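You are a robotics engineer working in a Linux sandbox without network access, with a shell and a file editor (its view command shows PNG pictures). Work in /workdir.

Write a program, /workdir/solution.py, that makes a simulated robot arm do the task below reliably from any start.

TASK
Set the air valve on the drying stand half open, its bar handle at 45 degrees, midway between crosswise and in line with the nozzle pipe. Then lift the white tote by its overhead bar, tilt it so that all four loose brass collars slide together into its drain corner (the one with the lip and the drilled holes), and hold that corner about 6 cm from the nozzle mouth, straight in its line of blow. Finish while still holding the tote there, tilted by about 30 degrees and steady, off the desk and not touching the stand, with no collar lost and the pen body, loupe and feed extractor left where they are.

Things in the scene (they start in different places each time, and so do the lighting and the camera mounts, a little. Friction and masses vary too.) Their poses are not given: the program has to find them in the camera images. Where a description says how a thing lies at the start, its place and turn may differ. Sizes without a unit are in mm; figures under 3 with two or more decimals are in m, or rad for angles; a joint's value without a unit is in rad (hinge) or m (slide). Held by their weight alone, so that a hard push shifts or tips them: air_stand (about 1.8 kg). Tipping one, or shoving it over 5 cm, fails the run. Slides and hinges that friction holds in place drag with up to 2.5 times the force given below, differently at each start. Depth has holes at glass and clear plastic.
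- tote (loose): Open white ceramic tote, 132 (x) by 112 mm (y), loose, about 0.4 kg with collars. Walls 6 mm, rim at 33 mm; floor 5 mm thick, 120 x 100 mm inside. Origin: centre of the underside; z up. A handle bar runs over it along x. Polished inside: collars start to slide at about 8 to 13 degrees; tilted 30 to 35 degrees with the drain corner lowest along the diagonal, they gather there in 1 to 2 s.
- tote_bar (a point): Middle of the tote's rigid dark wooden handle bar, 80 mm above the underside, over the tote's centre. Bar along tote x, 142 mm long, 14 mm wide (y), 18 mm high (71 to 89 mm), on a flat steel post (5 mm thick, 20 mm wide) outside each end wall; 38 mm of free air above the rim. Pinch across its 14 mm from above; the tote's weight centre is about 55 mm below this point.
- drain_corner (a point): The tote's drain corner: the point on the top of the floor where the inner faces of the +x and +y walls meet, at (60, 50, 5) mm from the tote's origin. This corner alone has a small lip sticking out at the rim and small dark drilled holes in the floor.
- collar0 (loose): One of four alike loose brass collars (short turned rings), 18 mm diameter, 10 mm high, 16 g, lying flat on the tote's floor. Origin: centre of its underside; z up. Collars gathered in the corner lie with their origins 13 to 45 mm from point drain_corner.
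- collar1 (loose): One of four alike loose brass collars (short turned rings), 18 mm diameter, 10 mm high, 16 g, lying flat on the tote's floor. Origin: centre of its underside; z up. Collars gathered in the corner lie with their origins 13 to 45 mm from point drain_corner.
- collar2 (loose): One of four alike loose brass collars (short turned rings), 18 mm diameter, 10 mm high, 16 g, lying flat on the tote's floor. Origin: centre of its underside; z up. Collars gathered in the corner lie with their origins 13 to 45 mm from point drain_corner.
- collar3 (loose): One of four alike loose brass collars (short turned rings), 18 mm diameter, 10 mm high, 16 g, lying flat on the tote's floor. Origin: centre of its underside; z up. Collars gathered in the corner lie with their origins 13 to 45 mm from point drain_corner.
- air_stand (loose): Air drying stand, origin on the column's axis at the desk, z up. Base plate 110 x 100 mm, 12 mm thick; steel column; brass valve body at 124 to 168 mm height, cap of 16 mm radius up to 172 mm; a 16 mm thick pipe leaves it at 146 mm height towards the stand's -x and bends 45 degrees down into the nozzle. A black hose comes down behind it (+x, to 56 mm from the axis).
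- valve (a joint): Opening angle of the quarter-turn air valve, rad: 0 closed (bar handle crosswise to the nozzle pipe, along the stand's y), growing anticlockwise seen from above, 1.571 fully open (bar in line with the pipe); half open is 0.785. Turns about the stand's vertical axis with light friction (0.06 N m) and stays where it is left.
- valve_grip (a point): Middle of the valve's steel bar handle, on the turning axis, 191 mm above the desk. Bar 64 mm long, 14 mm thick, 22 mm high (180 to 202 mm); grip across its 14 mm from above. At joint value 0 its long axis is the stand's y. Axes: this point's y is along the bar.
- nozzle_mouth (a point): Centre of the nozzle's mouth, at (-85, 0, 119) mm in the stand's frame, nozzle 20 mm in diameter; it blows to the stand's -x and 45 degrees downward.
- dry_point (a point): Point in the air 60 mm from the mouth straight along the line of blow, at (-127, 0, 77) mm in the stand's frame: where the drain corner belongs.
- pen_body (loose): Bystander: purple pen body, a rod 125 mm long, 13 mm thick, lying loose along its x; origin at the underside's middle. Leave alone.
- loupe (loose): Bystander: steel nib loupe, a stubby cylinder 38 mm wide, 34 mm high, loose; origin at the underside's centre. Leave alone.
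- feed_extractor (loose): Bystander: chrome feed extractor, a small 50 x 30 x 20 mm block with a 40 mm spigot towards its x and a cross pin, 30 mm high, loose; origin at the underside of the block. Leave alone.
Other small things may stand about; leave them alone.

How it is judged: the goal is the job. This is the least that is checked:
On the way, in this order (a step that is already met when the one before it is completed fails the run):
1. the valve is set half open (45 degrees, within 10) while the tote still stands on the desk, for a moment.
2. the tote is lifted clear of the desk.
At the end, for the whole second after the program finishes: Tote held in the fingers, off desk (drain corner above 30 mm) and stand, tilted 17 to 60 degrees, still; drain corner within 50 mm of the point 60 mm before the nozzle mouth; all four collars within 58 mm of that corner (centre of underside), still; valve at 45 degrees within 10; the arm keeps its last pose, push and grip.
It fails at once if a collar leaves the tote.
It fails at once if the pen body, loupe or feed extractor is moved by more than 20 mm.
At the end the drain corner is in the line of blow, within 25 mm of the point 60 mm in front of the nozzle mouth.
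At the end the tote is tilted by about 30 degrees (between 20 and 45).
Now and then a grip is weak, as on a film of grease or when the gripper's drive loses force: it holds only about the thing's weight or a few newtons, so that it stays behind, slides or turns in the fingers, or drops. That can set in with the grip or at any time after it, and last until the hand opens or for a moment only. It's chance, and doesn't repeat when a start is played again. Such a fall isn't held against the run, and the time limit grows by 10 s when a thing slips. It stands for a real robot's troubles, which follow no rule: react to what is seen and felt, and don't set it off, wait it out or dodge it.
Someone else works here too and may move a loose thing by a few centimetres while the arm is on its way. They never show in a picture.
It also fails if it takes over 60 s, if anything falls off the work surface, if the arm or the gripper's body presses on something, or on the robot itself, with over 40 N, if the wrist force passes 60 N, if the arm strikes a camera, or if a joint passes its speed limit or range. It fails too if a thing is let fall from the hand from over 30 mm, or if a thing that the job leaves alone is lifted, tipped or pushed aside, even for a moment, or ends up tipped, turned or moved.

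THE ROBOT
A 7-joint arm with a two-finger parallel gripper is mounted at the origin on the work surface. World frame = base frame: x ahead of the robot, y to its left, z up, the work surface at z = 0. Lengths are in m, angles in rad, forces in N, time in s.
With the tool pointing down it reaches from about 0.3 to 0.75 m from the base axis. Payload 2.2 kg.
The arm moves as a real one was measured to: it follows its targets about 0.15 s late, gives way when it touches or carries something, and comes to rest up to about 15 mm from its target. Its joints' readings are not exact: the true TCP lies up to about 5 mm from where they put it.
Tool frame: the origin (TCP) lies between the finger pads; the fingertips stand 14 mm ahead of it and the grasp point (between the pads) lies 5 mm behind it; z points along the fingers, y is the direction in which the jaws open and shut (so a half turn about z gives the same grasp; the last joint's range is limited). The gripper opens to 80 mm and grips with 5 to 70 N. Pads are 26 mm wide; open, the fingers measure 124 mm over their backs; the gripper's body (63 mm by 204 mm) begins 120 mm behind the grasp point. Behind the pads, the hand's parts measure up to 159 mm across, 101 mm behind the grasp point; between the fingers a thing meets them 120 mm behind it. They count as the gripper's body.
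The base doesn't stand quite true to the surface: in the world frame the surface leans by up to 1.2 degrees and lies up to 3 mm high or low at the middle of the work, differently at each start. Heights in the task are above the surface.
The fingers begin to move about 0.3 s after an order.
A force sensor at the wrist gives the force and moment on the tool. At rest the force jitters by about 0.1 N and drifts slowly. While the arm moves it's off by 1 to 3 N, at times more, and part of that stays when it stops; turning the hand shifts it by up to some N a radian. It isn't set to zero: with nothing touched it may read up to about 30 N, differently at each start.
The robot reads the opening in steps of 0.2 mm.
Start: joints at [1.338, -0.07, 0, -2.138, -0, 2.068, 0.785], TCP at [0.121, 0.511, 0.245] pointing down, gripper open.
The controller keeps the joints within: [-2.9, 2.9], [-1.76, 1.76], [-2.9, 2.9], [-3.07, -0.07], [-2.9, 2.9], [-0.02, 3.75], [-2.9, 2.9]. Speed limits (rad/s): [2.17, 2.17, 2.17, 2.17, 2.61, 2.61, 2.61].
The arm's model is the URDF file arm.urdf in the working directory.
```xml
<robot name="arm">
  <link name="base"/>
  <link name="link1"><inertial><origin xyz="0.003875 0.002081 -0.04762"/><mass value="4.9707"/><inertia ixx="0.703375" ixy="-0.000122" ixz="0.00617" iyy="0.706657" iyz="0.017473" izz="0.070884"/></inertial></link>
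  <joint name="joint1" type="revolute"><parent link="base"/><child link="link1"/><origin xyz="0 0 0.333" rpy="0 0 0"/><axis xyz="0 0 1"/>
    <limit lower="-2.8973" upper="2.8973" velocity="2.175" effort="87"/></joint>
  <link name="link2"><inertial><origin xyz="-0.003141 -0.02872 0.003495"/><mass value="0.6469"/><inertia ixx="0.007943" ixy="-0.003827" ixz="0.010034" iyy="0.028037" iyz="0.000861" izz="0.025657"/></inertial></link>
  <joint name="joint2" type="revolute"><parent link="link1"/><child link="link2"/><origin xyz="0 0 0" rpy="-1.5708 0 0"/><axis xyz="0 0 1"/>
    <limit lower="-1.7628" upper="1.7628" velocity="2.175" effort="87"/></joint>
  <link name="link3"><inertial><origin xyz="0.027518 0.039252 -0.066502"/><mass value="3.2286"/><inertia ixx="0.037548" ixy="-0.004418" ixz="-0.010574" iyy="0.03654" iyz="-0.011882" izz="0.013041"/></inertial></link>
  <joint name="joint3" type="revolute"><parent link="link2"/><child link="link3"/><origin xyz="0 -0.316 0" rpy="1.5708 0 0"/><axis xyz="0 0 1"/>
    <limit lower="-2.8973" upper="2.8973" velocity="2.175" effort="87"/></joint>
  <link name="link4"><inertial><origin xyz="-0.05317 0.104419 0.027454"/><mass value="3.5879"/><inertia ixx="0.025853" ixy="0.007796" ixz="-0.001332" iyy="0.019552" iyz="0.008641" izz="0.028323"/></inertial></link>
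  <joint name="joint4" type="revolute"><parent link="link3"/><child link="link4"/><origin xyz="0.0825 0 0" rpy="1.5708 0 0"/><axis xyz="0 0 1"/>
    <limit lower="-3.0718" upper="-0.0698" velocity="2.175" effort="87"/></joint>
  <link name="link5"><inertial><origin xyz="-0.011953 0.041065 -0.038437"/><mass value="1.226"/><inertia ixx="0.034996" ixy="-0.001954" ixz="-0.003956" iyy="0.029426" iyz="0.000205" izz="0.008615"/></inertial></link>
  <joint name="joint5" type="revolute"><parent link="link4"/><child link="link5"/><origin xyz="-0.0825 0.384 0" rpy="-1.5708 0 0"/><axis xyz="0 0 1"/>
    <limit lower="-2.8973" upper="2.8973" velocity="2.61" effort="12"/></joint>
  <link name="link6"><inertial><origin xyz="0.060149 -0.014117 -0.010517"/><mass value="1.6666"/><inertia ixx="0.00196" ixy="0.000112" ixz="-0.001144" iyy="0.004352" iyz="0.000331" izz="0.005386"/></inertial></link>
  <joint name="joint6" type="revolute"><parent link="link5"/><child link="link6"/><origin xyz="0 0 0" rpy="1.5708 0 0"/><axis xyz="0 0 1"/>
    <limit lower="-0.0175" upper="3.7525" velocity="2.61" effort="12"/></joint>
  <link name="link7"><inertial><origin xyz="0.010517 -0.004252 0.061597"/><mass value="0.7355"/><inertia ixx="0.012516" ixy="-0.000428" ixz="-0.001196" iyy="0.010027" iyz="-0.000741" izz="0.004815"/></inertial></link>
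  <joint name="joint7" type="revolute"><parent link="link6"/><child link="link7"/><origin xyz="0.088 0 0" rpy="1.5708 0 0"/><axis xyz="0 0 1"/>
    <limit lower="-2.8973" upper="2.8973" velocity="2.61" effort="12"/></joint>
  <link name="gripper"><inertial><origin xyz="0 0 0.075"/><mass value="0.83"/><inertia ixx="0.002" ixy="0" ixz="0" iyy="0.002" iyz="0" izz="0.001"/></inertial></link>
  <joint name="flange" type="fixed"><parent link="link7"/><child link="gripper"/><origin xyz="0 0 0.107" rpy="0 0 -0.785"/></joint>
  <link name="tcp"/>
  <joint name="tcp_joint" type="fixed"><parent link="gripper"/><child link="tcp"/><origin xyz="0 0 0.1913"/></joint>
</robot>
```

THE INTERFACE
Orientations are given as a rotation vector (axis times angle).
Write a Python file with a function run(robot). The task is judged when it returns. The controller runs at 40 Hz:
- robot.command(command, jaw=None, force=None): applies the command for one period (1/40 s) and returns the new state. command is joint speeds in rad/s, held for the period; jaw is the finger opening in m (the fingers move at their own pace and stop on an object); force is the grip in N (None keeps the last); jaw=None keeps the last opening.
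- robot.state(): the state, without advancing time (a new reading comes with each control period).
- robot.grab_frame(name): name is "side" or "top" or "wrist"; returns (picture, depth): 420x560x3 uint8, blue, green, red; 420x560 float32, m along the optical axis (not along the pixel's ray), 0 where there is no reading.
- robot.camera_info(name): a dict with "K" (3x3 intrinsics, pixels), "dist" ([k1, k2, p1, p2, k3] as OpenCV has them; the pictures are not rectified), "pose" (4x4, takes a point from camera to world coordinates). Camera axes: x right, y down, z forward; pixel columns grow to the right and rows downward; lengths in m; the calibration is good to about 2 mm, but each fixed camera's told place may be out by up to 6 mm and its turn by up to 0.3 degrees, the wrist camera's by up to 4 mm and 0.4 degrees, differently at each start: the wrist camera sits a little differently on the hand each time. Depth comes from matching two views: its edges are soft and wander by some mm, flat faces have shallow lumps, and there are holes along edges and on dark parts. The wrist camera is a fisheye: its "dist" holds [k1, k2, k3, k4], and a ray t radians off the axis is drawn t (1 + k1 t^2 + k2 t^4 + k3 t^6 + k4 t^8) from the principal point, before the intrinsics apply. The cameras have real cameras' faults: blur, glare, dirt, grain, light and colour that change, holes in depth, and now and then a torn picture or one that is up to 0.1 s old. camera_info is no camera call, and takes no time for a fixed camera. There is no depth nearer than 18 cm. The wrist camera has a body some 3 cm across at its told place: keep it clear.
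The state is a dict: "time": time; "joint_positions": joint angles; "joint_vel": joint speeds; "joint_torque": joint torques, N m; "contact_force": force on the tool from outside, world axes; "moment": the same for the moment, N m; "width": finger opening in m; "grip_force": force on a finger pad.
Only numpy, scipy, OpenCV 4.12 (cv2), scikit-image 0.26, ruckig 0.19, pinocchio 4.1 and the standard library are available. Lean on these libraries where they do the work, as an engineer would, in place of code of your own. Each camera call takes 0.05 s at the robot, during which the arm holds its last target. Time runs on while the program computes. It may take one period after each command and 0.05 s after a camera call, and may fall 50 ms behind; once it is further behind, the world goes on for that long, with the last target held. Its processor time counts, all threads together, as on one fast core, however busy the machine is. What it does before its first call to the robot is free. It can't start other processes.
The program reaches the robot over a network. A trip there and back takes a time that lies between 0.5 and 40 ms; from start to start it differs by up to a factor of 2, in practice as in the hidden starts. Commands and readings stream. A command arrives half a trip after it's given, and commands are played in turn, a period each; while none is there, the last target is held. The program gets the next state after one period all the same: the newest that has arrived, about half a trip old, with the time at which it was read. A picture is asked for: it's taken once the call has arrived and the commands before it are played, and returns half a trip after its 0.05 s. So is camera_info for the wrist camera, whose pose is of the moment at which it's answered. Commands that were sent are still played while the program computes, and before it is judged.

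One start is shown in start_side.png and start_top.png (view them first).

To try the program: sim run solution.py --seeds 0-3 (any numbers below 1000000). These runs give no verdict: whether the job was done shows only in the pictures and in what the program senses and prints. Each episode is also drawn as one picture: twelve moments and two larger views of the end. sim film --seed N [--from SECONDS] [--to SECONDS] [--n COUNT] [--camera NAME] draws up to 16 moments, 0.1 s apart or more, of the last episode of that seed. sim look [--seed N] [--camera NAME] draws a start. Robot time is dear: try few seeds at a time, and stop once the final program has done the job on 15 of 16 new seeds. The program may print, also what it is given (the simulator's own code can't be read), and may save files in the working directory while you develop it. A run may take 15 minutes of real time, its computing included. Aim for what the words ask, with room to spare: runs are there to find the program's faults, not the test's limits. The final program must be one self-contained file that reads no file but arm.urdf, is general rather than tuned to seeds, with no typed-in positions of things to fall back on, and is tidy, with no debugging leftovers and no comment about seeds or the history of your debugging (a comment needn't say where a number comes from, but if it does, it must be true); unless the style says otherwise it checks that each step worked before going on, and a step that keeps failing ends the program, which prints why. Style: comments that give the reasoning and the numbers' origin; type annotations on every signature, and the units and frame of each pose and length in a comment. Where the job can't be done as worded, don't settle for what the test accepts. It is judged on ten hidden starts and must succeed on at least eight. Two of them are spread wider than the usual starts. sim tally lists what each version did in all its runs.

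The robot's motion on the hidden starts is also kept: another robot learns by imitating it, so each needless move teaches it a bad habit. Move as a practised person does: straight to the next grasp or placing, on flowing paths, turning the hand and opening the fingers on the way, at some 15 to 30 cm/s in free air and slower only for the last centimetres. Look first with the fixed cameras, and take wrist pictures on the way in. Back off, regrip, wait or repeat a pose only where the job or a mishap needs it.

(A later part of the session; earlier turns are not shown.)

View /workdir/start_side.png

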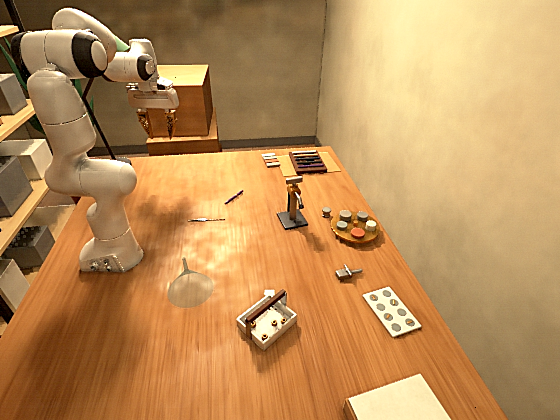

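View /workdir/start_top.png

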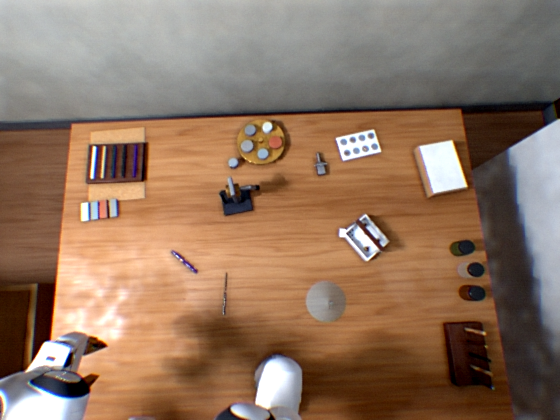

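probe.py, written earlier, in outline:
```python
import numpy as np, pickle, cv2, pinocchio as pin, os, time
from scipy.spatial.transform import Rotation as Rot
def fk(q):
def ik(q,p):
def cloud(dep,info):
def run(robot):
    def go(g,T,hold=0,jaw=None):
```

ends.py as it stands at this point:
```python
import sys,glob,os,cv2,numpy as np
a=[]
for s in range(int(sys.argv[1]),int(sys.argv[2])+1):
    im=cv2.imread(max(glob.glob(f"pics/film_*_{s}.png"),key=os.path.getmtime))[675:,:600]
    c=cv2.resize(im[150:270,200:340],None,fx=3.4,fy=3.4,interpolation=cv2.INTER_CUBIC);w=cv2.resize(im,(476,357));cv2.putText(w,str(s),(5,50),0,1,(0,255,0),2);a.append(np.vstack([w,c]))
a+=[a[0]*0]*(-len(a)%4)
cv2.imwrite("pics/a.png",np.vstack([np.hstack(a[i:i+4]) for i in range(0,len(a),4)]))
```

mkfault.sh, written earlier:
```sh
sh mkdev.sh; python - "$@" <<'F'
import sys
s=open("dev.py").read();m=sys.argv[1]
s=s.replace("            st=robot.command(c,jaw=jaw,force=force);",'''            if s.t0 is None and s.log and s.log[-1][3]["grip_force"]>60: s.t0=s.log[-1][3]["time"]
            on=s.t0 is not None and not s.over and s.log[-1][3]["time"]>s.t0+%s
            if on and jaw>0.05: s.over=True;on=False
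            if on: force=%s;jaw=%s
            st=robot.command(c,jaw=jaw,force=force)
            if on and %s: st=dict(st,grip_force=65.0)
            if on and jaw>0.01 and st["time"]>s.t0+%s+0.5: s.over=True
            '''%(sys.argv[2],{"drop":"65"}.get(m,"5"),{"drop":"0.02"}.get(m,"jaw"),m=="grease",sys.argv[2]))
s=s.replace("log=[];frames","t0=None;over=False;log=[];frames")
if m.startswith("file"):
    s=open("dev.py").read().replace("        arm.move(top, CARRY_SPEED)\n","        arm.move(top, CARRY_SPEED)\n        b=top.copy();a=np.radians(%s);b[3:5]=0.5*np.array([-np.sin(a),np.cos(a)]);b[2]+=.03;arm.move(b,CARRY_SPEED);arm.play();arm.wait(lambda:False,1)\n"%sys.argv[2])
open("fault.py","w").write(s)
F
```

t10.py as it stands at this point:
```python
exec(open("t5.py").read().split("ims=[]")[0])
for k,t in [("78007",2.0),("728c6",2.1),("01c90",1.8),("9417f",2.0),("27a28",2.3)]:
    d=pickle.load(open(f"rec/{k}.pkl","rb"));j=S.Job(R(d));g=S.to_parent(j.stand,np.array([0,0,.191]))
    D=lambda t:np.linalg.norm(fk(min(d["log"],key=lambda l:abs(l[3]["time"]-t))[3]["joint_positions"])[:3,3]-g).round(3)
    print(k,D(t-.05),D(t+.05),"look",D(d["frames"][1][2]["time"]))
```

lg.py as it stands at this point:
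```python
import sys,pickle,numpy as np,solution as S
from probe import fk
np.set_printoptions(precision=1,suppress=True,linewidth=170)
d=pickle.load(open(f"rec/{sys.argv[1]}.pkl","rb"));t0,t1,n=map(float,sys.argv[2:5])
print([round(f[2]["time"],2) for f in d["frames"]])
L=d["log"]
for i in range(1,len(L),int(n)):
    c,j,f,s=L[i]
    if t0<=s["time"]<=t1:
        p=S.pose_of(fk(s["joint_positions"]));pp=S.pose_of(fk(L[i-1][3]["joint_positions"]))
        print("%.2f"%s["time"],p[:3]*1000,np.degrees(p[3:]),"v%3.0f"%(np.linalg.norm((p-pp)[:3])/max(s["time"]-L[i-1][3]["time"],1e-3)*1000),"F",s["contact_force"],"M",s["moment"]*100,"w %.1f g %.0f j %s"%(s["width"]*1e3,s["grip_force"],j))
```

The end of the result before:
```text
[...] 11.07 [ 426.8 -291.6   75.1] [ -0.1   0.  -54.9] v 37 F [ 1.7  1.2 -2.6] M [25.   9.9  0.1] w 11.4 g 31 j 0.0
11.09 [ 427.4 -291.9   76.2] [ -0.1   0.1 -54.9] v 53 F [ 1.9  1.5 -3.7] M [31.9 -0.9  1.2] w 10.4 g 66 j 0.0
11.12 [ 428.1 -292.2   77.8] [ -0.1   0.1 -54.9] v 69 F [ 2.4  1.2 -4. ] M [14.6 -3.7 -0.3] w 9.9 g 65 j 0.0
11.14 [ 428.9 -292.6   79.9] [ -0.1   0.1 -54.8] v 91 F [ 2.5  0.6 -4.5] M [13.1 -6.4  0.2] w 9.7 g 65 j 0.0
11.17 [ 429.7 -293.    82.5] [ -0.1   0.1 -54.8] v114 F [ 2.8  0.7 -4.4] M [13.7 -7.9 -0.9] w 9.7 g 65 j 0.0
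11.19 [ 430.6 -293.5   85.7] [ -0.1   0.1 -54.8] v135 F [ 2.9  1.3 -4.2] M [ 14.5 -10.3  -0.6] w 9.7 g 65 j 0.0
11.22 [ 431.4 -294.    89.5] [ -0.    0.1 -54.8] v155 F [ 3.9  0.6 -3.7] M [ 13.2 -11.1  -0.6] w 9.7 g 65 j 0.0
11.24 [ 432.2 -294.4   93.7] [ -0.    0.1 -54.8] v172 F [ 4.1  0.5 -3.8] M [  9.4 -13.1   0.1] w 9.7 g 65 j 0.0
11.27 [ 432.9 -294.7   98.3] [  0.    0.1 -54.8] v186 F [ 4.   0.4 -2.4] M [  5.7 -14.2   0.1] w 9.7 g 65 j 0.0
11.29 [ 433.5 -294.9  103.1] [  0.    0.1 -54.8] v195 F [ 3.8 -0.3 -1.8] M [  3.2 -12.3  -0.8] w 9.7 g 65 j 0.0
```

```bash
cd /workdir && cat > t16.py <<'EOF'
import pickle,sys,numpy as np
for k in sys.argv[1:]:
    d=pickle.load(open(f"rec/{k}.pkl","rb"));L=d["log"]
    on=False;g=[];
    for c,j,f,s in L:
        if j!=0 or f!=65: on=False;continue
        if s["grip_force"]>45 and s["width"]<.0155: on=True
        if on:g.append((s["time"],s["grip_force"],s["width"]*1e3))
    if not g: continue
    g=np.array(g);low=g[g[:,1]<50]
    print(k,"t0 %.1f"%g[0,0],"w %.1f..%.1f end %.1f"%(g[:,2].min(),g[:,2].max(),g[-1,2]),"gmin %.0f"%g[:,1].min(),[(round(float(t),2),int(f),round(float(w),1)) for t,f,w in low[:8]])
EOF
python t16.py $(ls -t rec | head -50 | sed 's/.pkl//'); python lg.py 121e1 11.3 16 5; sim tally | tail -30
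```

```text
121e1 t0 10.7 w 9.7..11.4 end 9.7 gmin 31 [(11.02, 36, 11.1), (11.04, 32, 11.4), (11.07, 30, 11.4)]
3b3b8 t0 11.0 w 11.4..11.4 end 11.4 gmin 65 []
f8653 t0 13.8 w 11.4..11.4 end 11.4 gmin 65 []
4226c t0 13.0 w 11.4..11.4 end 11.4 gmin 64 []
60b62 t0 13.6 w 11.4..11.4 end 11.4 gmin 65 []
728c6 t0 9.7 w 11.4..11.4 end 11.4 gmin 65 []
eeab3 t0 10.2 w 11.4..11.4 end 11.4 gmin 64 []
d4668 t0 9.6 w 11.4..11.4 end 11.4 gmin 64 []
75e9c t0 9.9 w 9.7..12.8 end 9.7 gmin 12 [(10.06, 27, 11.4), (10.08, 15, 12.3), (10.11, 13, 12.6), (10.13, 12, 12.8), (10.16, 12, 12.8), (10.18, 12, 12.8), (10.21, 11, 12.8), (10.23, 11, 12.8)]
0ada3 t0 9.9 w 11.4..11.4 end 11.4 gmin 64 []
01c90 t0 10.4 w 11.4..11.4 end 11.4 gmin 65 []
9417f t0 11.0 w 11.4..11.4 end 11.4 gmin 64 []
78007 t0 11.1 w 11.4..11.4 end 11.4 gmin 65 []
27a28 t0 10.4 w 11.4..11.4 end 11.4 gmin 64 []
7ca07 t0 10.3 w 11.4..11.4 end 11.4 gmin 64 []
39e71 t0 9.3 w 11.4..11.4 end 11.4 gmin 65 []
6f846 t0 9.3 w 11.4..11.4 end 11.4 gmin 65 []
[0.0, 2.44, 3.2, 4.33, 5.72, 9.19, 13.44, 14.62, 15.06]
11.34 [ 434.4 -294.3  113. ] [  0.1   0.1 -54.6] v199 F [ 3.1 -0.5 -1.8] M [ -5.2 -10.4   0.6] w 9.7 g 65 j 0.0
11.47 [ 436.8 -285.8  133.4] [  0.1   0.5 -52.8] v169 F [ 1.5 -1.3 -0.9] M [-11.9   0.9  -3.6] w 9.7 g 65 j 0.0
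11.59 [ 443.1 -265.9  141.4] [ -0.2   1.4 -48.3] v203 F [ 1.4 -0.8 -0.6] M [-6.1  2.7 -2.5] w 9.7 g 65 j 0.0
11.72 [ 454.  -238.2  143. ] [ -1.2   2.5 -41.5] v252 F [ 2.6  0.7 -2.5] M [ 10.6 -16.2  -0.9] w 9.7 g 65 j 0.0
11.84 [ 466.6 -210.3  145.4] [ -2.3   3.5 -33.8] v236 F [ 4.7  2.2 -2.1] M [ 22.3 -30.3  -2. ] w 9.7 g 65 j 0.0
11.97 [ 479.  -185.9  147.7] [ -3.6   4.4 -26. ] v212 F [ 2.8  0.5 -2.7] M [ 22.8 -36.5  -1.5] w 9.7 g 65 j 0.0
12.09 [ 491.1 -162.5  149.3] [ -4.8   5.5 -18.2] v212 F [ 1.8 -0.7 -2. ] M [ 26.4 -38.7  -2.1] w 9.7 g 65 j 0.0
12.22 [ 503.3 -138.4  150.6] [ -6.1   6.7 -10.3] v219 F [ 2.9 -0.  -1.6] M [ 37.2 -45.3  -2.3] w 9.7 g 65 j 0.0
12.34 [ 515.5 -113.7  152.1] [-7.4  7.8 -2.3] v220 F [ 0.8 -0.4 -2.9] M [ 51.8 -45.8  -1.2] w 9.7 g 65 j 0.0
12.47 [527.4 -89.4 153.9] [-8.7  8.9  5.6] v216 F [ 2.8  0.  -2.6] M [ 62.9 -46.3  -2.5] w 9.7 g 65 j 0.0
12.59 [539.2 -65.3 155.6] [-10.   10.   13.5] v214 F [ 2.7 -1.1 -2.5] M [ 72.9 -41.7  -1.6] w 9.7 g 65 j 0.0
12.72 [550.9 -41.3 157.2] [-11.3  11.2  21.5] v213 F [ 3.1 -1.1 -1.7] M [ 85.  -34.1  -0.7] w 9.7 g 65 j 0.0
12.84 [562.5 -17.4 158.8] [-12.6  12.4  29.4] v212 F [ 2.  -1.1 -0.3] M [ 97.8 -27.1  -0.1] w 9.7 g 65 j 0.0
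12.97 [573.2   6.  160.8] [-13.9  13.8  37.3] v203 F [ 3.1 -1.1 -1.7] M [110.2 -20.5   2. ] w 9.7 g 65 j 0.0
13.09 [582.7  28.6 163.2] [-15.   15.5  45.1] v193 F [ 2.3  0.2 -2.5] M [123.5  -2.4  -1. ] w 9.7 g 65 j 0.0
13.22 [591.8  50.1 166.1] [-16.1  17.4  52.8] v191 F [ 2.1 -1.  -1.2] M [123.7  17.3  -2.3] w 9.7 g 65 j 0.0
13.34 [603.3  72.3 168.4] [-17.3  18.8  60.6] v204 F [ 1.1 -1.9 -1.3] M [132.2  30.8   0.4] w 9.7 g 65 j 0.0
13.55 [623.5 108.2 170.8] [-19.4  20.8  73.3] v193 F [ 1.9 -1.3 -1.9] M [146.4  50.2  14.8] w 9.7 g 65 j 0.0
13.68 [629.7 119.1 171.5] [-20.   21.8  77.7] v 59 F [ 1.7 -2.1 -2. ] M [138.9  87.3  -3.8] w 9.7 g 65 j 0.0
13.80 [636.5 124.3 173.4] [-20.4  22.5  81.1] v 74 F [ 3.6 -2.5 -2.2] M [120.7  70.4   4.8] w 9.7 g 65 j 0.0
13.93 [638.1 133.5 174.6] [-20.7  23.   83.3] v 88 F [ 4.  -2.9 -1.6] M [114.   84.2  -1.9] w 9.7 g 65 j 0.0
14.05 [635.2 147.6 174.8] [-20.7  23.1  84.7] v126 F [ 3.1 -2.9 -1. ] M [125.4  92.1   1.1] w 9.7 g 65 j 0.0
14.18 [631.7 162.1 174.8] [-20.7  23.1  86. ] v108 F [ 3.3 -1.3 -2.1] M [133.7  96.4   4.7] w 9.7 g 65 j 0.0
14.30 [629.3 170.9 174.7] [-20.7  23.1  86.8] v 46 F [ 3.2 -0.9 -1.8] M [136.6 100.1   4.2] w 9.7 g 65 j 0.0
14.43 [628.7 172.  174.7] [-20.8  23.1  86.8] v 10 F [ 3.7 -2.2 -1.6] M [123.1  90.8   3.1] w 9.7 g 65 j 0.0
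14.55 [627.7 170.1 174.5] [-20.8  23.3  86.3] v 19 F [ 3.1 -1.8 -1.9] M [125.4  96.4  -0.1] w 9.7 g 65 j 0.0
14.76 [625.9 167.6 176.4] [-21.   23.6  85.3] v 21 F [ 2.9 -1.7 -1.8] M [126.4  94.8  -1.2] w 9.7 g 65 j 0.0
14.88 [625.2 167.7 178.3] [-21.2  23.7  85. ] v 11 F [ 2.8 -1.7 -1.6] M [126.8  94.2   0.7] w 9.7 g 65 j 0.0
15.01 [625.  167.6 178.6] [-21.2  23.7  84.9] v  2 F [ 3.2 -1.8 -1.8] M [129.3  95.4  -0.1] w 9.7 g 65 j 0.0
versions 1-7: 37 runs
version 8, fault.py: 1 runs, on seeds 25; peak wrist force 8 N, highest fall 3 mm, largest shift of a thing to be left alone 0 mm
version 9, fault.py: 1 runs, on seeds 22; peak wrist force 10 N, highest fall 1 mm, largest shift of a thing to be left alone 0 mm
version 10, fault.py: 1 runs, on seeds 26; peak wrist force 11 N, highest fall 28 mm, largest shift of a thing to be left alone 19 mm
version 11, fault.py: 1 runs, on seeds 21; peak wrist force 13 N, highest fall 4 mm, largest shift of a thing to be left alone 0 mm
version 12, fault.py: 1 runs, on seeds 23; peak wrist force 13 N, highest fall 3 mm, largest shift of a thing to be left alone 0 mm
version 13, fault.py: 1 runs, on seeds 30; peak wrist force 11 N, highest fall 2 mm, largest shift of a thing to be left alone 0 mm
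version 14, solution.py: 8 runs, on seeds 100-107; peak wrist force 14 N, highest fall 2 mm, largest shift of a thing to be left alone 0 mm
version 15, dev.py: 1 runs, on seeds 105; peak wrist force 11 N, highest fall 1 mm, largest shift of a thing to be left alone 0 mm
version 16, dev.py: 2 runs, on seeds 105,203; peak wrist force 16 N, highest fall 2 mm, largest shift of a thing to be left alone 0 mm
version 17, solution.py: 4 runs, on seeds 200-203; peak wrist force 15 N, highest fall 2 mm, largest shift of a thing to be left alone 0 mm
version 18, dev.py: 3 runs, on seeds 203,302,304; peak wrist force 14 N, highest fall 2 mm, largest shift of a thing to be left alone 0 mm
version 19, solution.py as it stands: 8 runs, on seeds 300-307; peak wrist force 15 N, highest fall 2 mm, largest shift of a thing to be left alone 0 mm
```

```bash
cd /workdir && cat mkfault.sh | head -60; python lg.py 75e9c 9.8 10.6 1 | cut -c1-150; cat > t17.py <<'EOF'
import pickle,numpy as np,solution as S,sys,time,cv2,pinocchio as pin
from probe import fk
np.set_printoptions(precision=1,suppress=True,linewidth=220)
exec(open("t13.py").read().split("np.set_printoptions")[1].split("\n",1)[1].split("for k in")[0])
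for k in sys.argv[1:]:
    d=pickle.load(open(f"rec/{k}.pkl","rb"));r=R(d);j=S.Job(r);arm=j.arm;j.tote_grasp()
    for f in d["frames"][1:]:
        if f[0]!="wrist" or f[2]["width"]>.03:continue
        r.f=f[1];P=S.to_parent(arm.mount,arm.camera.grab()[2])
        if abs(fk(f[2]["joint_positions"])[2,2])>.95:continue
        h=S.locate_held_tote(P,j.gripped)
        print(k,"%.1f w %.1f"%(f[2]["time"],f[2]["width"]*1e3),S.to_parent(h,np.array([0,0,.075]))*1e3,np.degrees(pin.log3(h[:3,:3]@j.gripped[:3,:3].T)))
EOF
python t17.py 121e1 3b3b8 f8653 4226c 75e9c 0ada3 01c90
```

```text
sh mkdev.sh; python - "$@" <<'F'
import sys
s=open("dev.py").read();m=sys.argv[1]
s=s.replace("            st=robot.command(c,jaw=jaw,force=force);",'''            if s.t0 is None and s.log and force>60 and s.log[-1][3]["grip_force"]>60: s.t0=s.log[-1][3]["time"]
            on=s.t0 is not None and not s.over and s.log[-1][3]["time"]>s.t0+%s
            if on and jaw>0.05: s.over=True;on=False
            if on: force=%s;jaw=%s
            st=robot.command(c,jaw=jaw,force=force)
            if on and %s and st["width"]>0.005: st=dict(st,grip_force=65.0)
            if on and jaw>0.01 and st["time"]>s.t0+%s+0.5: s.over=True
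            '''%(sys.argv[2],{"drop":"65"}.get(m,"5"),{"drop":"0.02"}.get(m,"jaw"),m=="grease",sys.argv[2]))
s=s.replace("log=[];frames","t0=None;over=False;log=[];frames")
if m.startswith("file"):
    s=open("dev.py").read().replace("        arm.move(top, CARRY_SPEED)\n","        arm.move(top, CARRY_SPEED)\n        b=top.copy();a=np.radians(%s);b[3:5]=0.5*np.array([-np.sin(a),np.cos(a)]);b[2]+=.03;arm.move(b,CARRY_SPEED);arm.play();arm.wait(lambda:False,1)\n"%sys.argv[2])
open("fault.py","w").write(s)
F
[0.0, 2.62, 5.28, 8.43, 12.13, 15.97, 17.16, 17.59]
9.81 [ 523.1 -210.1   75.7] [-0.4  0.  28.3] v  4 F [-2.5 -4.8 -9. ] M [-35.1  18.1   4. ] w 17.6 g 0 j 0.0
9.83 [ 523.1 -210.1   75.6] [-0.4  0.  28.3] v  6 F [-2.4 -4.7 -9.1] M [-34.8  17.9   2.8] w 15.2 g 0 j 0.0
9.86 [ 523.1 -210.1   75.5] [-0.4  0.  28.2] v  4 F [-3.7 -4.2 -8.4] M [-17.   35.8  -4.8] w 12.8 g 14 j 0.0
9.88 [ 523.1 -210.1   75.5] [-0.4  0.  28.2] v  2 F [-2.6 -5.  -8.3] M [-43.5  32.1   1. ] w 11.4 g 65 j 0.0
9.91 [ 523.2 -210.1   75.5] [-0.4  0.  28.2] v  1 F [-3.  -4.3 -8.2] M [-21.3  34.6   5.7] w 11.4 g 65 j 0.0
9.93 [ 523.2 -210.1   75.5] [-0.4  0.  28.1] v  0 F [-3.  -4.6 -8.2] M [-32.4  39.    5.3] w 11.4 g 65 j 0.0
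9.96 [ 523.2 -210.1   75.5] [-0.4  0.  28.1] v  0 F [-2.8 -4.6 -8.1] M [-27.   35.6   7.1] w 11.4 g 65 j 0.0
9.98 [ 523.1 -210.1   75.5] [-0.4  0.  28.1] v  0 F [-3.  -4.6 -8.2] M [-29.1  39.    5.5] w 11.4 g 65 j 0.0
10.01 [ 523.1 -210.1   75.5] [-0.4  0.  28.1] v  0 F [-2.9 -4.6 -8.1] M [-28.2  38.8   5.9] w 11.4 g 65 j 0.0
10.03 [ 523.2 -210.1   75.5] [-0.4  0.  28.1] v  0 F [-2.7 -4.7 -8.6] M [-30.9  29.    3.5] w 10.4 g 66 j 0.0
10.06 [ 523.1 -210.1   75.5] [-0.4  0.  28.1] v  1 F [-2.7 -4.5 -8.2] M [-29.4  33.8   3.5] w 11.4 g 27 j 0.0
10.08 [ 523.1 -210.1   75.5] [-0.4  0.  28.1] v  0 F [-2.6 -4.3 -8.6] M [-25.7  29.1   4.3] w 12.3 g 16 j 0.0
10.11 [ 523.1 -210.1   75.5] [-0.4  0.  28.1] v  0 F [-2.6 -4.3 -8.6] M [-24.1  30.5   4.8] w 12.6 g 13 j 0.0
10.13 [ 523.2 -210.2   75.5] [-0.4  0.  28.1] v  2 F [-2.9 -4.1 -8.8] M [-23.2  37.7   3.4] w 12.8 g 12 j 0.0
10.16 [ 523.2 -210.2   75.5] [-0.4  0.  28.1] v  3 F [-3.1 -4.1 -9.5] M [-22.1  40.6   4.4] w 12.8 g 12 j 0.0
10.18 [ 523.3 -210.2   75.6] [-0.4  0.  28.1] v  6 F [ -2.9  -4.2 -10.3] M [-24.   34.5   3.3] w 12.8 g 12 j 0.0
10.21 [ 523.5 -210.3   75.7] [-0.5  0.  28.1] v  7 F [ -2.9  -4.2 -10.4] M [-24.1  34.9   3.9] w 12.8 g 12 j 0.0
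10.23 [ 523.7 -210.4   75.9] [-0.5 -0.  28.1] v 11 F [ -2.5  -4.1 -10.5] M [-25.7  32.5   2.7] w 12.8 g 12 j 0.0
10.26 [ 523.9 -210.4   76.1] [-0.5 -0.  28.1] v 12 F [ -2.7  -4.3 -10.5] M [-25.8  33.1   3.9] w 12.8 g 12 j 0.0
10.28 [ 524.1 -210.5   76.2] [-0.5 -0.  28.1] v 11 F [ -2.6  -4.7 -10.3] M [-26.7  31.    3. ] w 12.8 g 12 j 0.0
10.31 [ 524.3 -210.6   76.4] [-0.5 -0.1 28.1] v  9 F [ -2.6  -4.7 -10. ] M [-26.   33.2   2.1] w 12.8 g 12 j 0.0
10.33 [ 524.4 -210.6   76.5] [-0.5 -0.1 28.1] v  7 F [ -2.8  -4.8 -10.1] M [-25.5  31.7   2.4] w 12.8 g 12 j 0.0
10.36 [ 524.5 -210.7   76.5] [-0.5 -0.1 28.1] v  5 F [ -2.8  -4.8 -10.3] M [-26.1  32.4   2.3] w 12.8 g 12 j 0.0
10.38 [ 524.6 -210.7   76.6] [-0.6 -0.1 28.1] v  4 F [ -2.5  -4.7 -10.5] M [-26.9  32.5   2. ] w 12.8 g 12 j 0.0
10.41 [ 524.6 -210.7   76.6] [-0.6 -0.1 28.1] v  3 F [ -2.7  -4.6 -10.5] M [-25.5  31.7   3. ] w 12.8 g 12 j 0.0
10.43 [ 524.6 -210.7   76.7] [-0.6 -0.1 28.1] v  2 F [ -2.6  -4.6 -10.5] M [-27.3  32.1   2.5] w 12.8 g 12 j 0.0
10.46 [ 524.6 -210.7   76.7] [-0.6 -0.1 28.1] v  0 F [ -2.7  -4.7 -10.5] M [-27.3  31.8   3.5] w 12.8 g 12 j 0.0
10.48 [ 524.6 -210.7   76.7] [-0.6 -0.1 28.1] v  0 F [ -2.5  -4.6 -10.5] M [-27.5  29.6   3.3] w 12.8 g 12 j 0.0
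10.51 [ 524.6 -210.7   76.7] [-0.6 -0.1 28.1] v  1 F [ -2.5  -4.4 -10.1] M [-20.7  29.6   3.1] w 12.8 g 12 j 0.0
10.53 [ 524.6 -210.8   76.6] [-0.6 -0.1 28.1] v  3 F [-2.6 -4.4 -9. ] M [-13.5  25.9   3.6] w 12.8 g 12 j 0.0
10.56 [ 524.6 -210.8   76.5] [-0.6 -0.1 28.1] v  3 F [-2.5 -4.2 -8.2] M [-12.3  27.1   3.5] w 12.8 g 12 j 0.0
10.58 [ 524.6 -210.7   76.5] [-0.5 -0.1 28.1] v  2 F [-2.2 -4.3 -8.1] M [-14.9  20.5   2.1] w 12.8 g 12 j 0.0
121e1 13.4 w 9.7 [-4.2 -2.4  3.7] [ 0.1 -0.   0.7]
121e1 14.6 w 9.7 [-4.3 -2.7  3.7] [0.2 0.1 0.5]
121e1 15.1 w 9.7 [-4.3 -2.5  3.7] [0.3 0.3 1.1]
3b3b8 13.7 w 11.4 [-2.8  0.1  1.2] [ 0.2 -0.4  0.8]
3b3b8 14.8 w 11.4 [-2.8 -0.2  1.2] [ 0.2 -0.4  1.6]
3b3b8 15.3 w 11.4 [-3.4  0.3  1.2] [ 0.2 -0.3  0.9]
f8653 15.6 w 11.4 [-7.3 -0.8  2.2] [ 0.3 -0.5  1.2]
f8653 16.9 w 11.4 [-5.6 -0.1  2.4] [ 0.1 -0.4  1.8]
f8653 17.3 w 11.4 [-5.   0.1  2.3] [ 0.3 -0.5  1. ]
4226c 16.0 w 11.4 [-4.1  3.8  1.6] [ 0.3 -0.6  0.6]
4226c 17.2 w 11.4 [-4.1  4.1  1.5] [ 0.3 -0.6  1.3]
4226c 17.7 w 11.4 [-3.9  3.7  1.5] [ 0.4 -0.7  0.7]
4226c 18.2 w 11.4 [-4.2  3.8  1.6] [ 0.4 -0.5  0.3]
75e9c 16.0 w 9.7 [-2.3  0.7  2.8] [ 0.5 -0.   0.2]
75e9c 17.2 w 9.7 [-1.9  0.8  2.7] [ 0.5  0.  -0.3]
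75e9c 17.6 w 9.7 [-2.   0.6  2.7] [0.4 0.1 0.3]
0ada3 14.6 w 11.4 [-2.  -2.8  2.3] [ 0.4 -0.3 -0.6]
0ada3 15.7 w 11.4 [-1.1 -3.   2.4] [ 0.3 -0.2  0. ]
0ada3 16.2 w 11.4 [-1.8 -2.3  2.4] [ 0.3 -0.2 -0.3]
0ada3 22.9 w 11.4 [-2.2 -3.2  2.3] [ 0.4 -0.3  0.2]
0ada3 23.3 w 11.4 [-2.5 -2.9  2.3] [ 0.4 -0.2  0.6]
01c90 16.1 w 11.4 [-6.7 -3.8  1.4] [ 0.  -0.5  0.3]
01c90 17.3 w 11.4 [-6.9 -3.6  1.5] [-0.1 -0.4 -0.2]
01c90 17.7 w 11.4 [-6.7 -3.   1.4] [ 0.1 -0.6 -1.4]
01c90 24.4 w 11.4 [-4.  -3.4  1.5] [-0.  -0.4  0.3]
01c90 24.9 w 11.4 [-3.6 -3.5  1.6] [-0.1 -0.4 -0. ]
```

```bash
cd /workdir && python - <<'EOF'
import cv2,numpy as np,pickle
im=cv2.imread("pics/part_2_304.png")
t=[cv2.resize(im[(i//4)*225+80:(i//4)*225+160,(i%4)*300+100:(i%4)*300+190],None,fx=4,fy=4,interpolation=cv2.INTER_CUBIC) for i in (5,6,7,8,9,10,11,15)]
cv2.imwrite("pics/a.png",np.vstack([np.hstack(t[:4]),np.hstack(t[4:])]))
d=pickle.load(open("rec/75e9c.pkl","rb"));last=None
for c,j,f,s in d["log"]:
    if (j,f)!=last: print("%.2f"%s["time"],j,f);last=(j,f)
EOF
```

View /workdir/pics/a.png

```text
0.20 0.08 40.0
3.03 0.0 40.0
5.40 0.08 40.0
8.83 0.0 65.0
10.66 0.08 65.0
12.54 0.0 65.0
```

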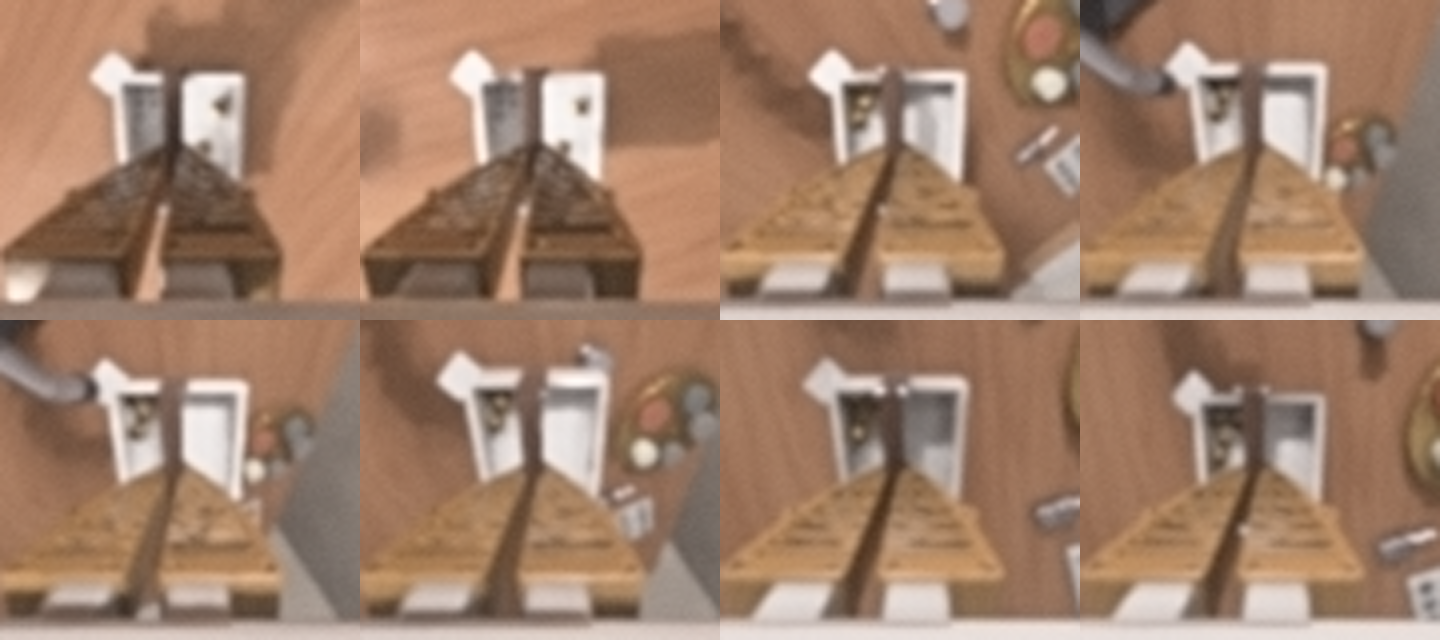

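```bash
cd /workdir && md5sum solution.py; sim run solution.py --seeds 308-311 2>&1 | grep -v drawn; sim run solution.py --seeds 312-315 2>&1 | grep -v drawn; python ends.py 308 315; sim tally | tail -3
```

View /workdir/pics/a.png

```text
fb3b85478c57a1b93083f3ffb0d33a5b  solution.py
seed 308: ran (16.56 s, 0.06 s of it while the program computed)
  peaks (forces smoothed over 0.04 s; joint_speed as a share of its limit): {'wrist_N': 18.32, 'joint_speed': 0.4}; upsets: ['air_stand was moved 21 mm at 2.2 s']
  printed:
    Done, as far as the cameras tell: valve at 46 degrees, tote tilted by 32 degrees, drain corner 1 mm from the dry point.
seed 309: ran (15.22 s)
  peaks (forces smoothed over 0.04 s; joint_speed as a share of its limit): {'wrist_N': 11.9, 'joint_speed': 0.37}
  printed:
    Done, as far as the cameras tell: valve at 48 degrees, tote tilted by 32 degrees, drain corner 3 mm from the dry point.
seed 310: ran (16.92 s, 0.16 s of it while the program computed)
  peaks (forces smoothed over 0.04 s; joint_speed as a share of its limit): {'wrist_N': 13.52, 'joint_speed': 0.39}
  printed:
    Done, as far as the cameras tell: valve at 46 degrees, tote tilted by 32 degrees, drain corner 3 mm from the dry point.
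seed 311: ran (15.11 s)
  peaks (forces smoothed over 0.04 s; joint_speed as a share of its limit): {'wrist_N': 15.28, 'joint_speed': 0.4}
  printed:
    Done, as far as the cameras tell: valve at 46 degrees, tote tilted by 32 degrees, drain corner 3 mm from the dry point.
4 run
seed 312: ran (17.42 s, 0.05 s of it while the program computed)
  peaks (forces smoothed over 0.04 s; joint_speed as a share of its limit): {'wrist_N': 13.5, 'joint_speed': 0.41}; upsets: ['air_stand was moved 31 mm at 3.3 s']
  printed:
    setting the valve: the stand was moved as the hand came down
    Done, as far as the cameras tell: valve at 45 degrees, tote tilted by 32 degrees, drain corner 2 mm from the dry point.
seed 313: ran (15.33 s)
  peaks (forces smoothed over 0.04 s; joint_speed as a share of its limit): {'wrist_N': 17.43, 'joint_speed': 0.42}; upsets: ['air_stand was moved 16 mm at 2.0 s']
  printed:
    Done, as far as the cameras tell: valve at 46 degrees, tote tilted by 32 degrees, drain corner 2 mm from the dry point.
seed 314: ran (19.5 s, 0.05 s of it while the program computed)
  peaks (forces smoothed over 0.04 s; joint_speed as a share of its limit): {'wrist_N': 15.0, 'joint_speed': 0.41}; upsets: ['air_stand was moved 18 mm at 2.7 s']
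  printed:
    setting the valve: the stand was moved as the hand came down
    Done, as far as the cameras tell: valve at 47 degrees, tote tilted by 32 degrees, drain corner 2 mm from the dry point.
seed 315: ran (16.36 s, 0.05 s of it while the program computed)
  peaks (forces smoothed over 0.04 s; joint_speed as a share of its limit): {'wrist_N': 11.35, 'joint_speed': 0.38}
  printed:
    Done, as far as the cameras tell: valve at 45 degrees, tote tilted by 32 degrees, drain corner 2 mm from the dry point.
4 run
version 17, solution.py: 4 runs, on seeds 200-203; peak wrist force 15 N, highest fall 2 mm, largest shift of a thing to be left alone 0 mm
version 18, dev.py: 3 runs, on seeds 203,302,304; peak wrist force 14 N, highest fall 2 mm, largest shift of a thing to be left alone 0 mm
version 19, solution.py as it stands: 16 runs, on seeds 300-315; peak wrist force 18 N, highest fall 2 mm, largest shift of a thing to be left alone 0 mm
```

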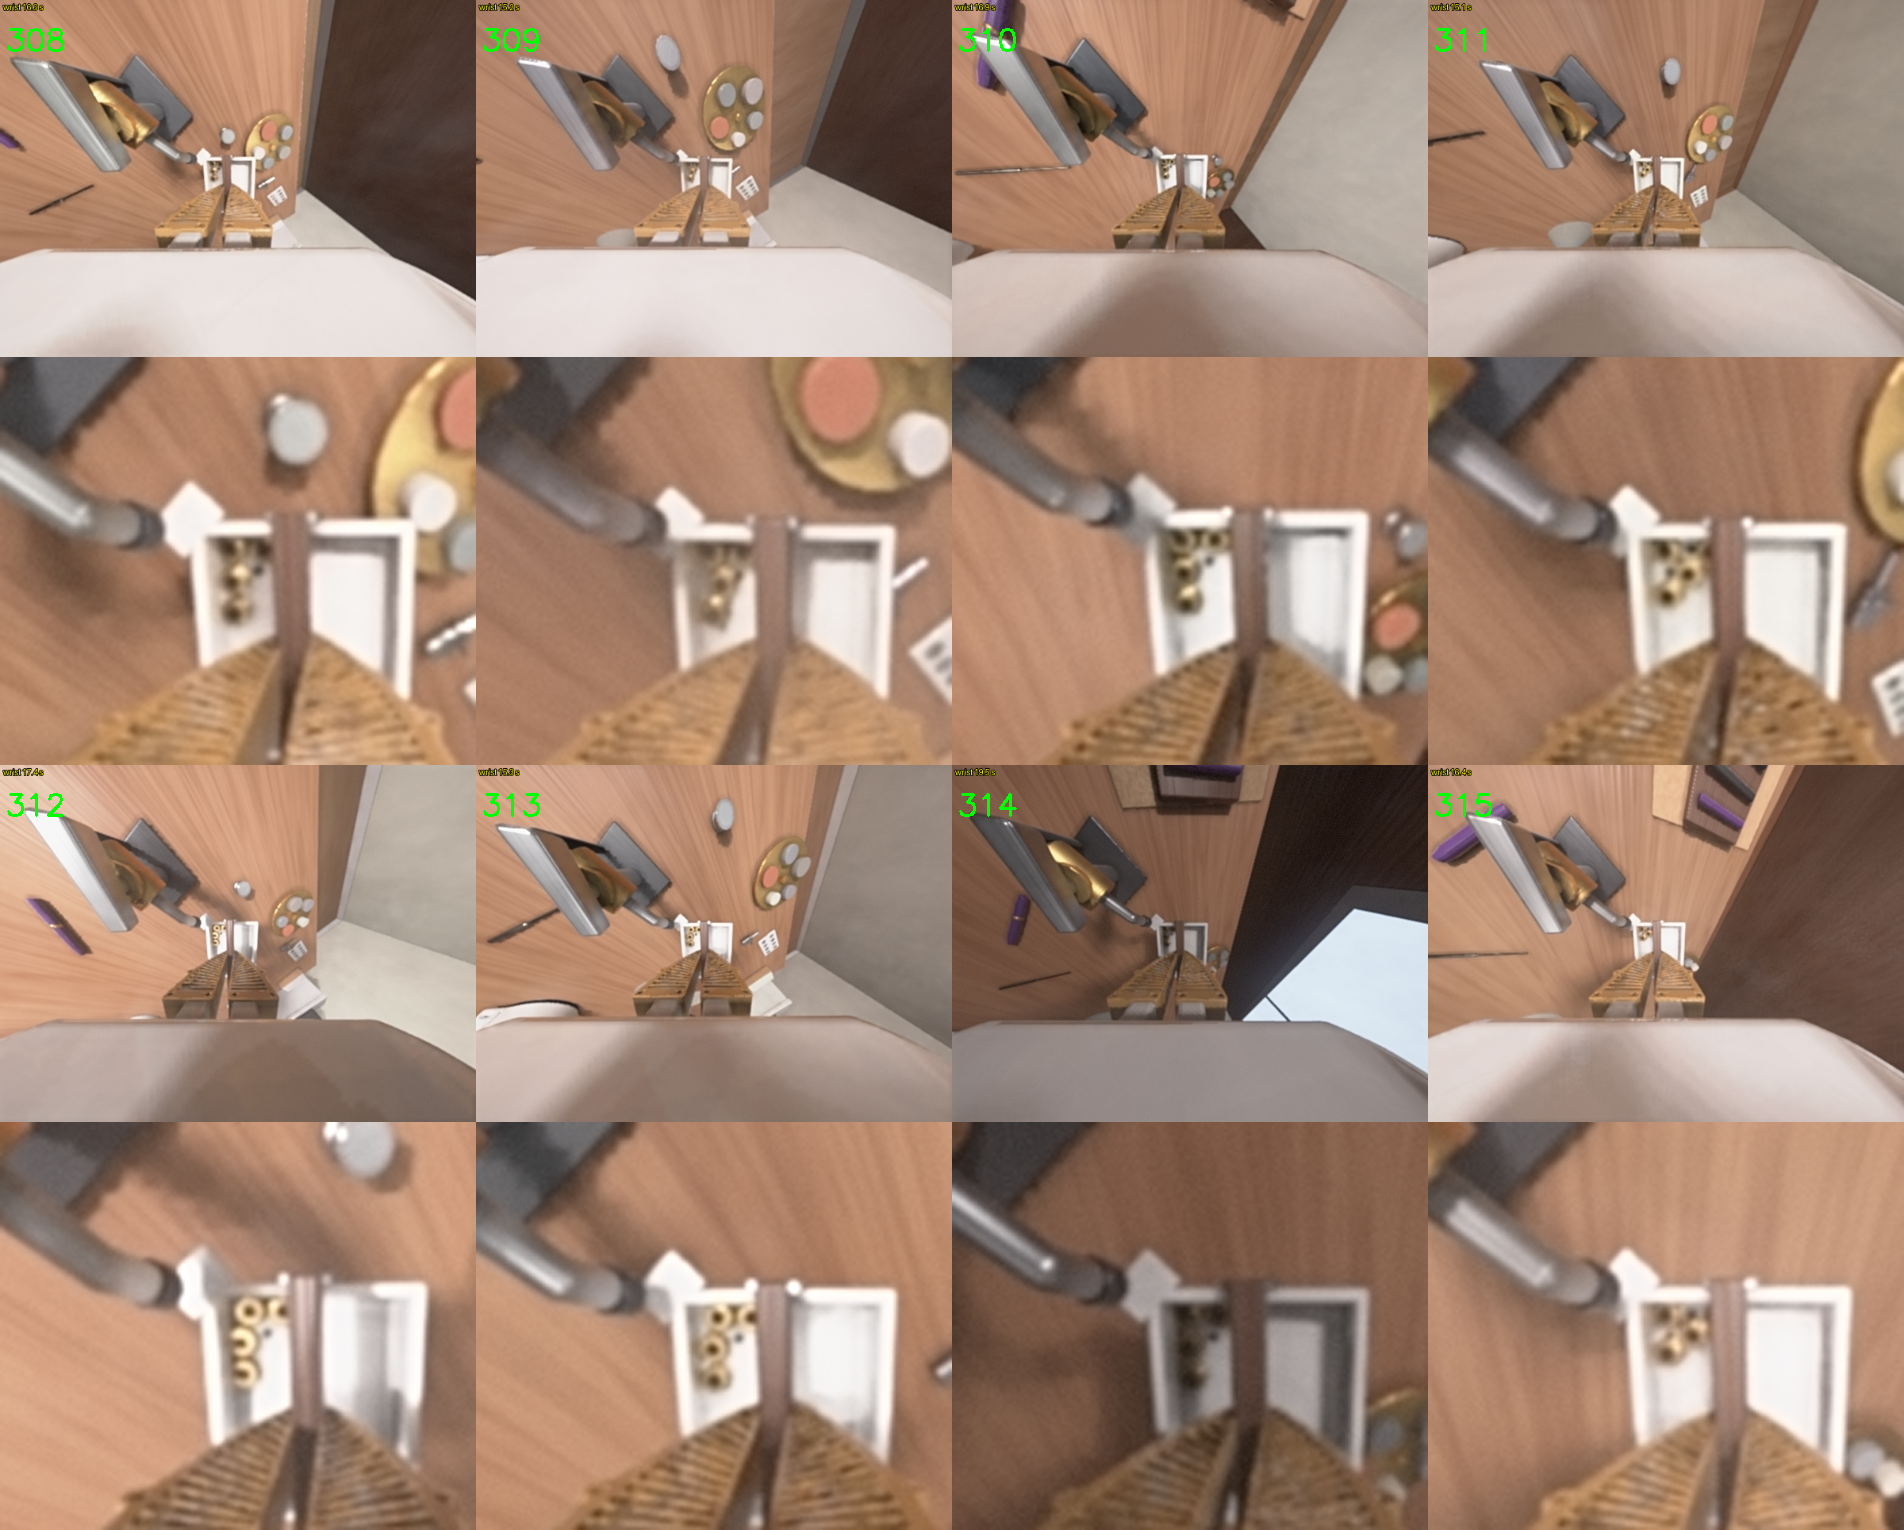

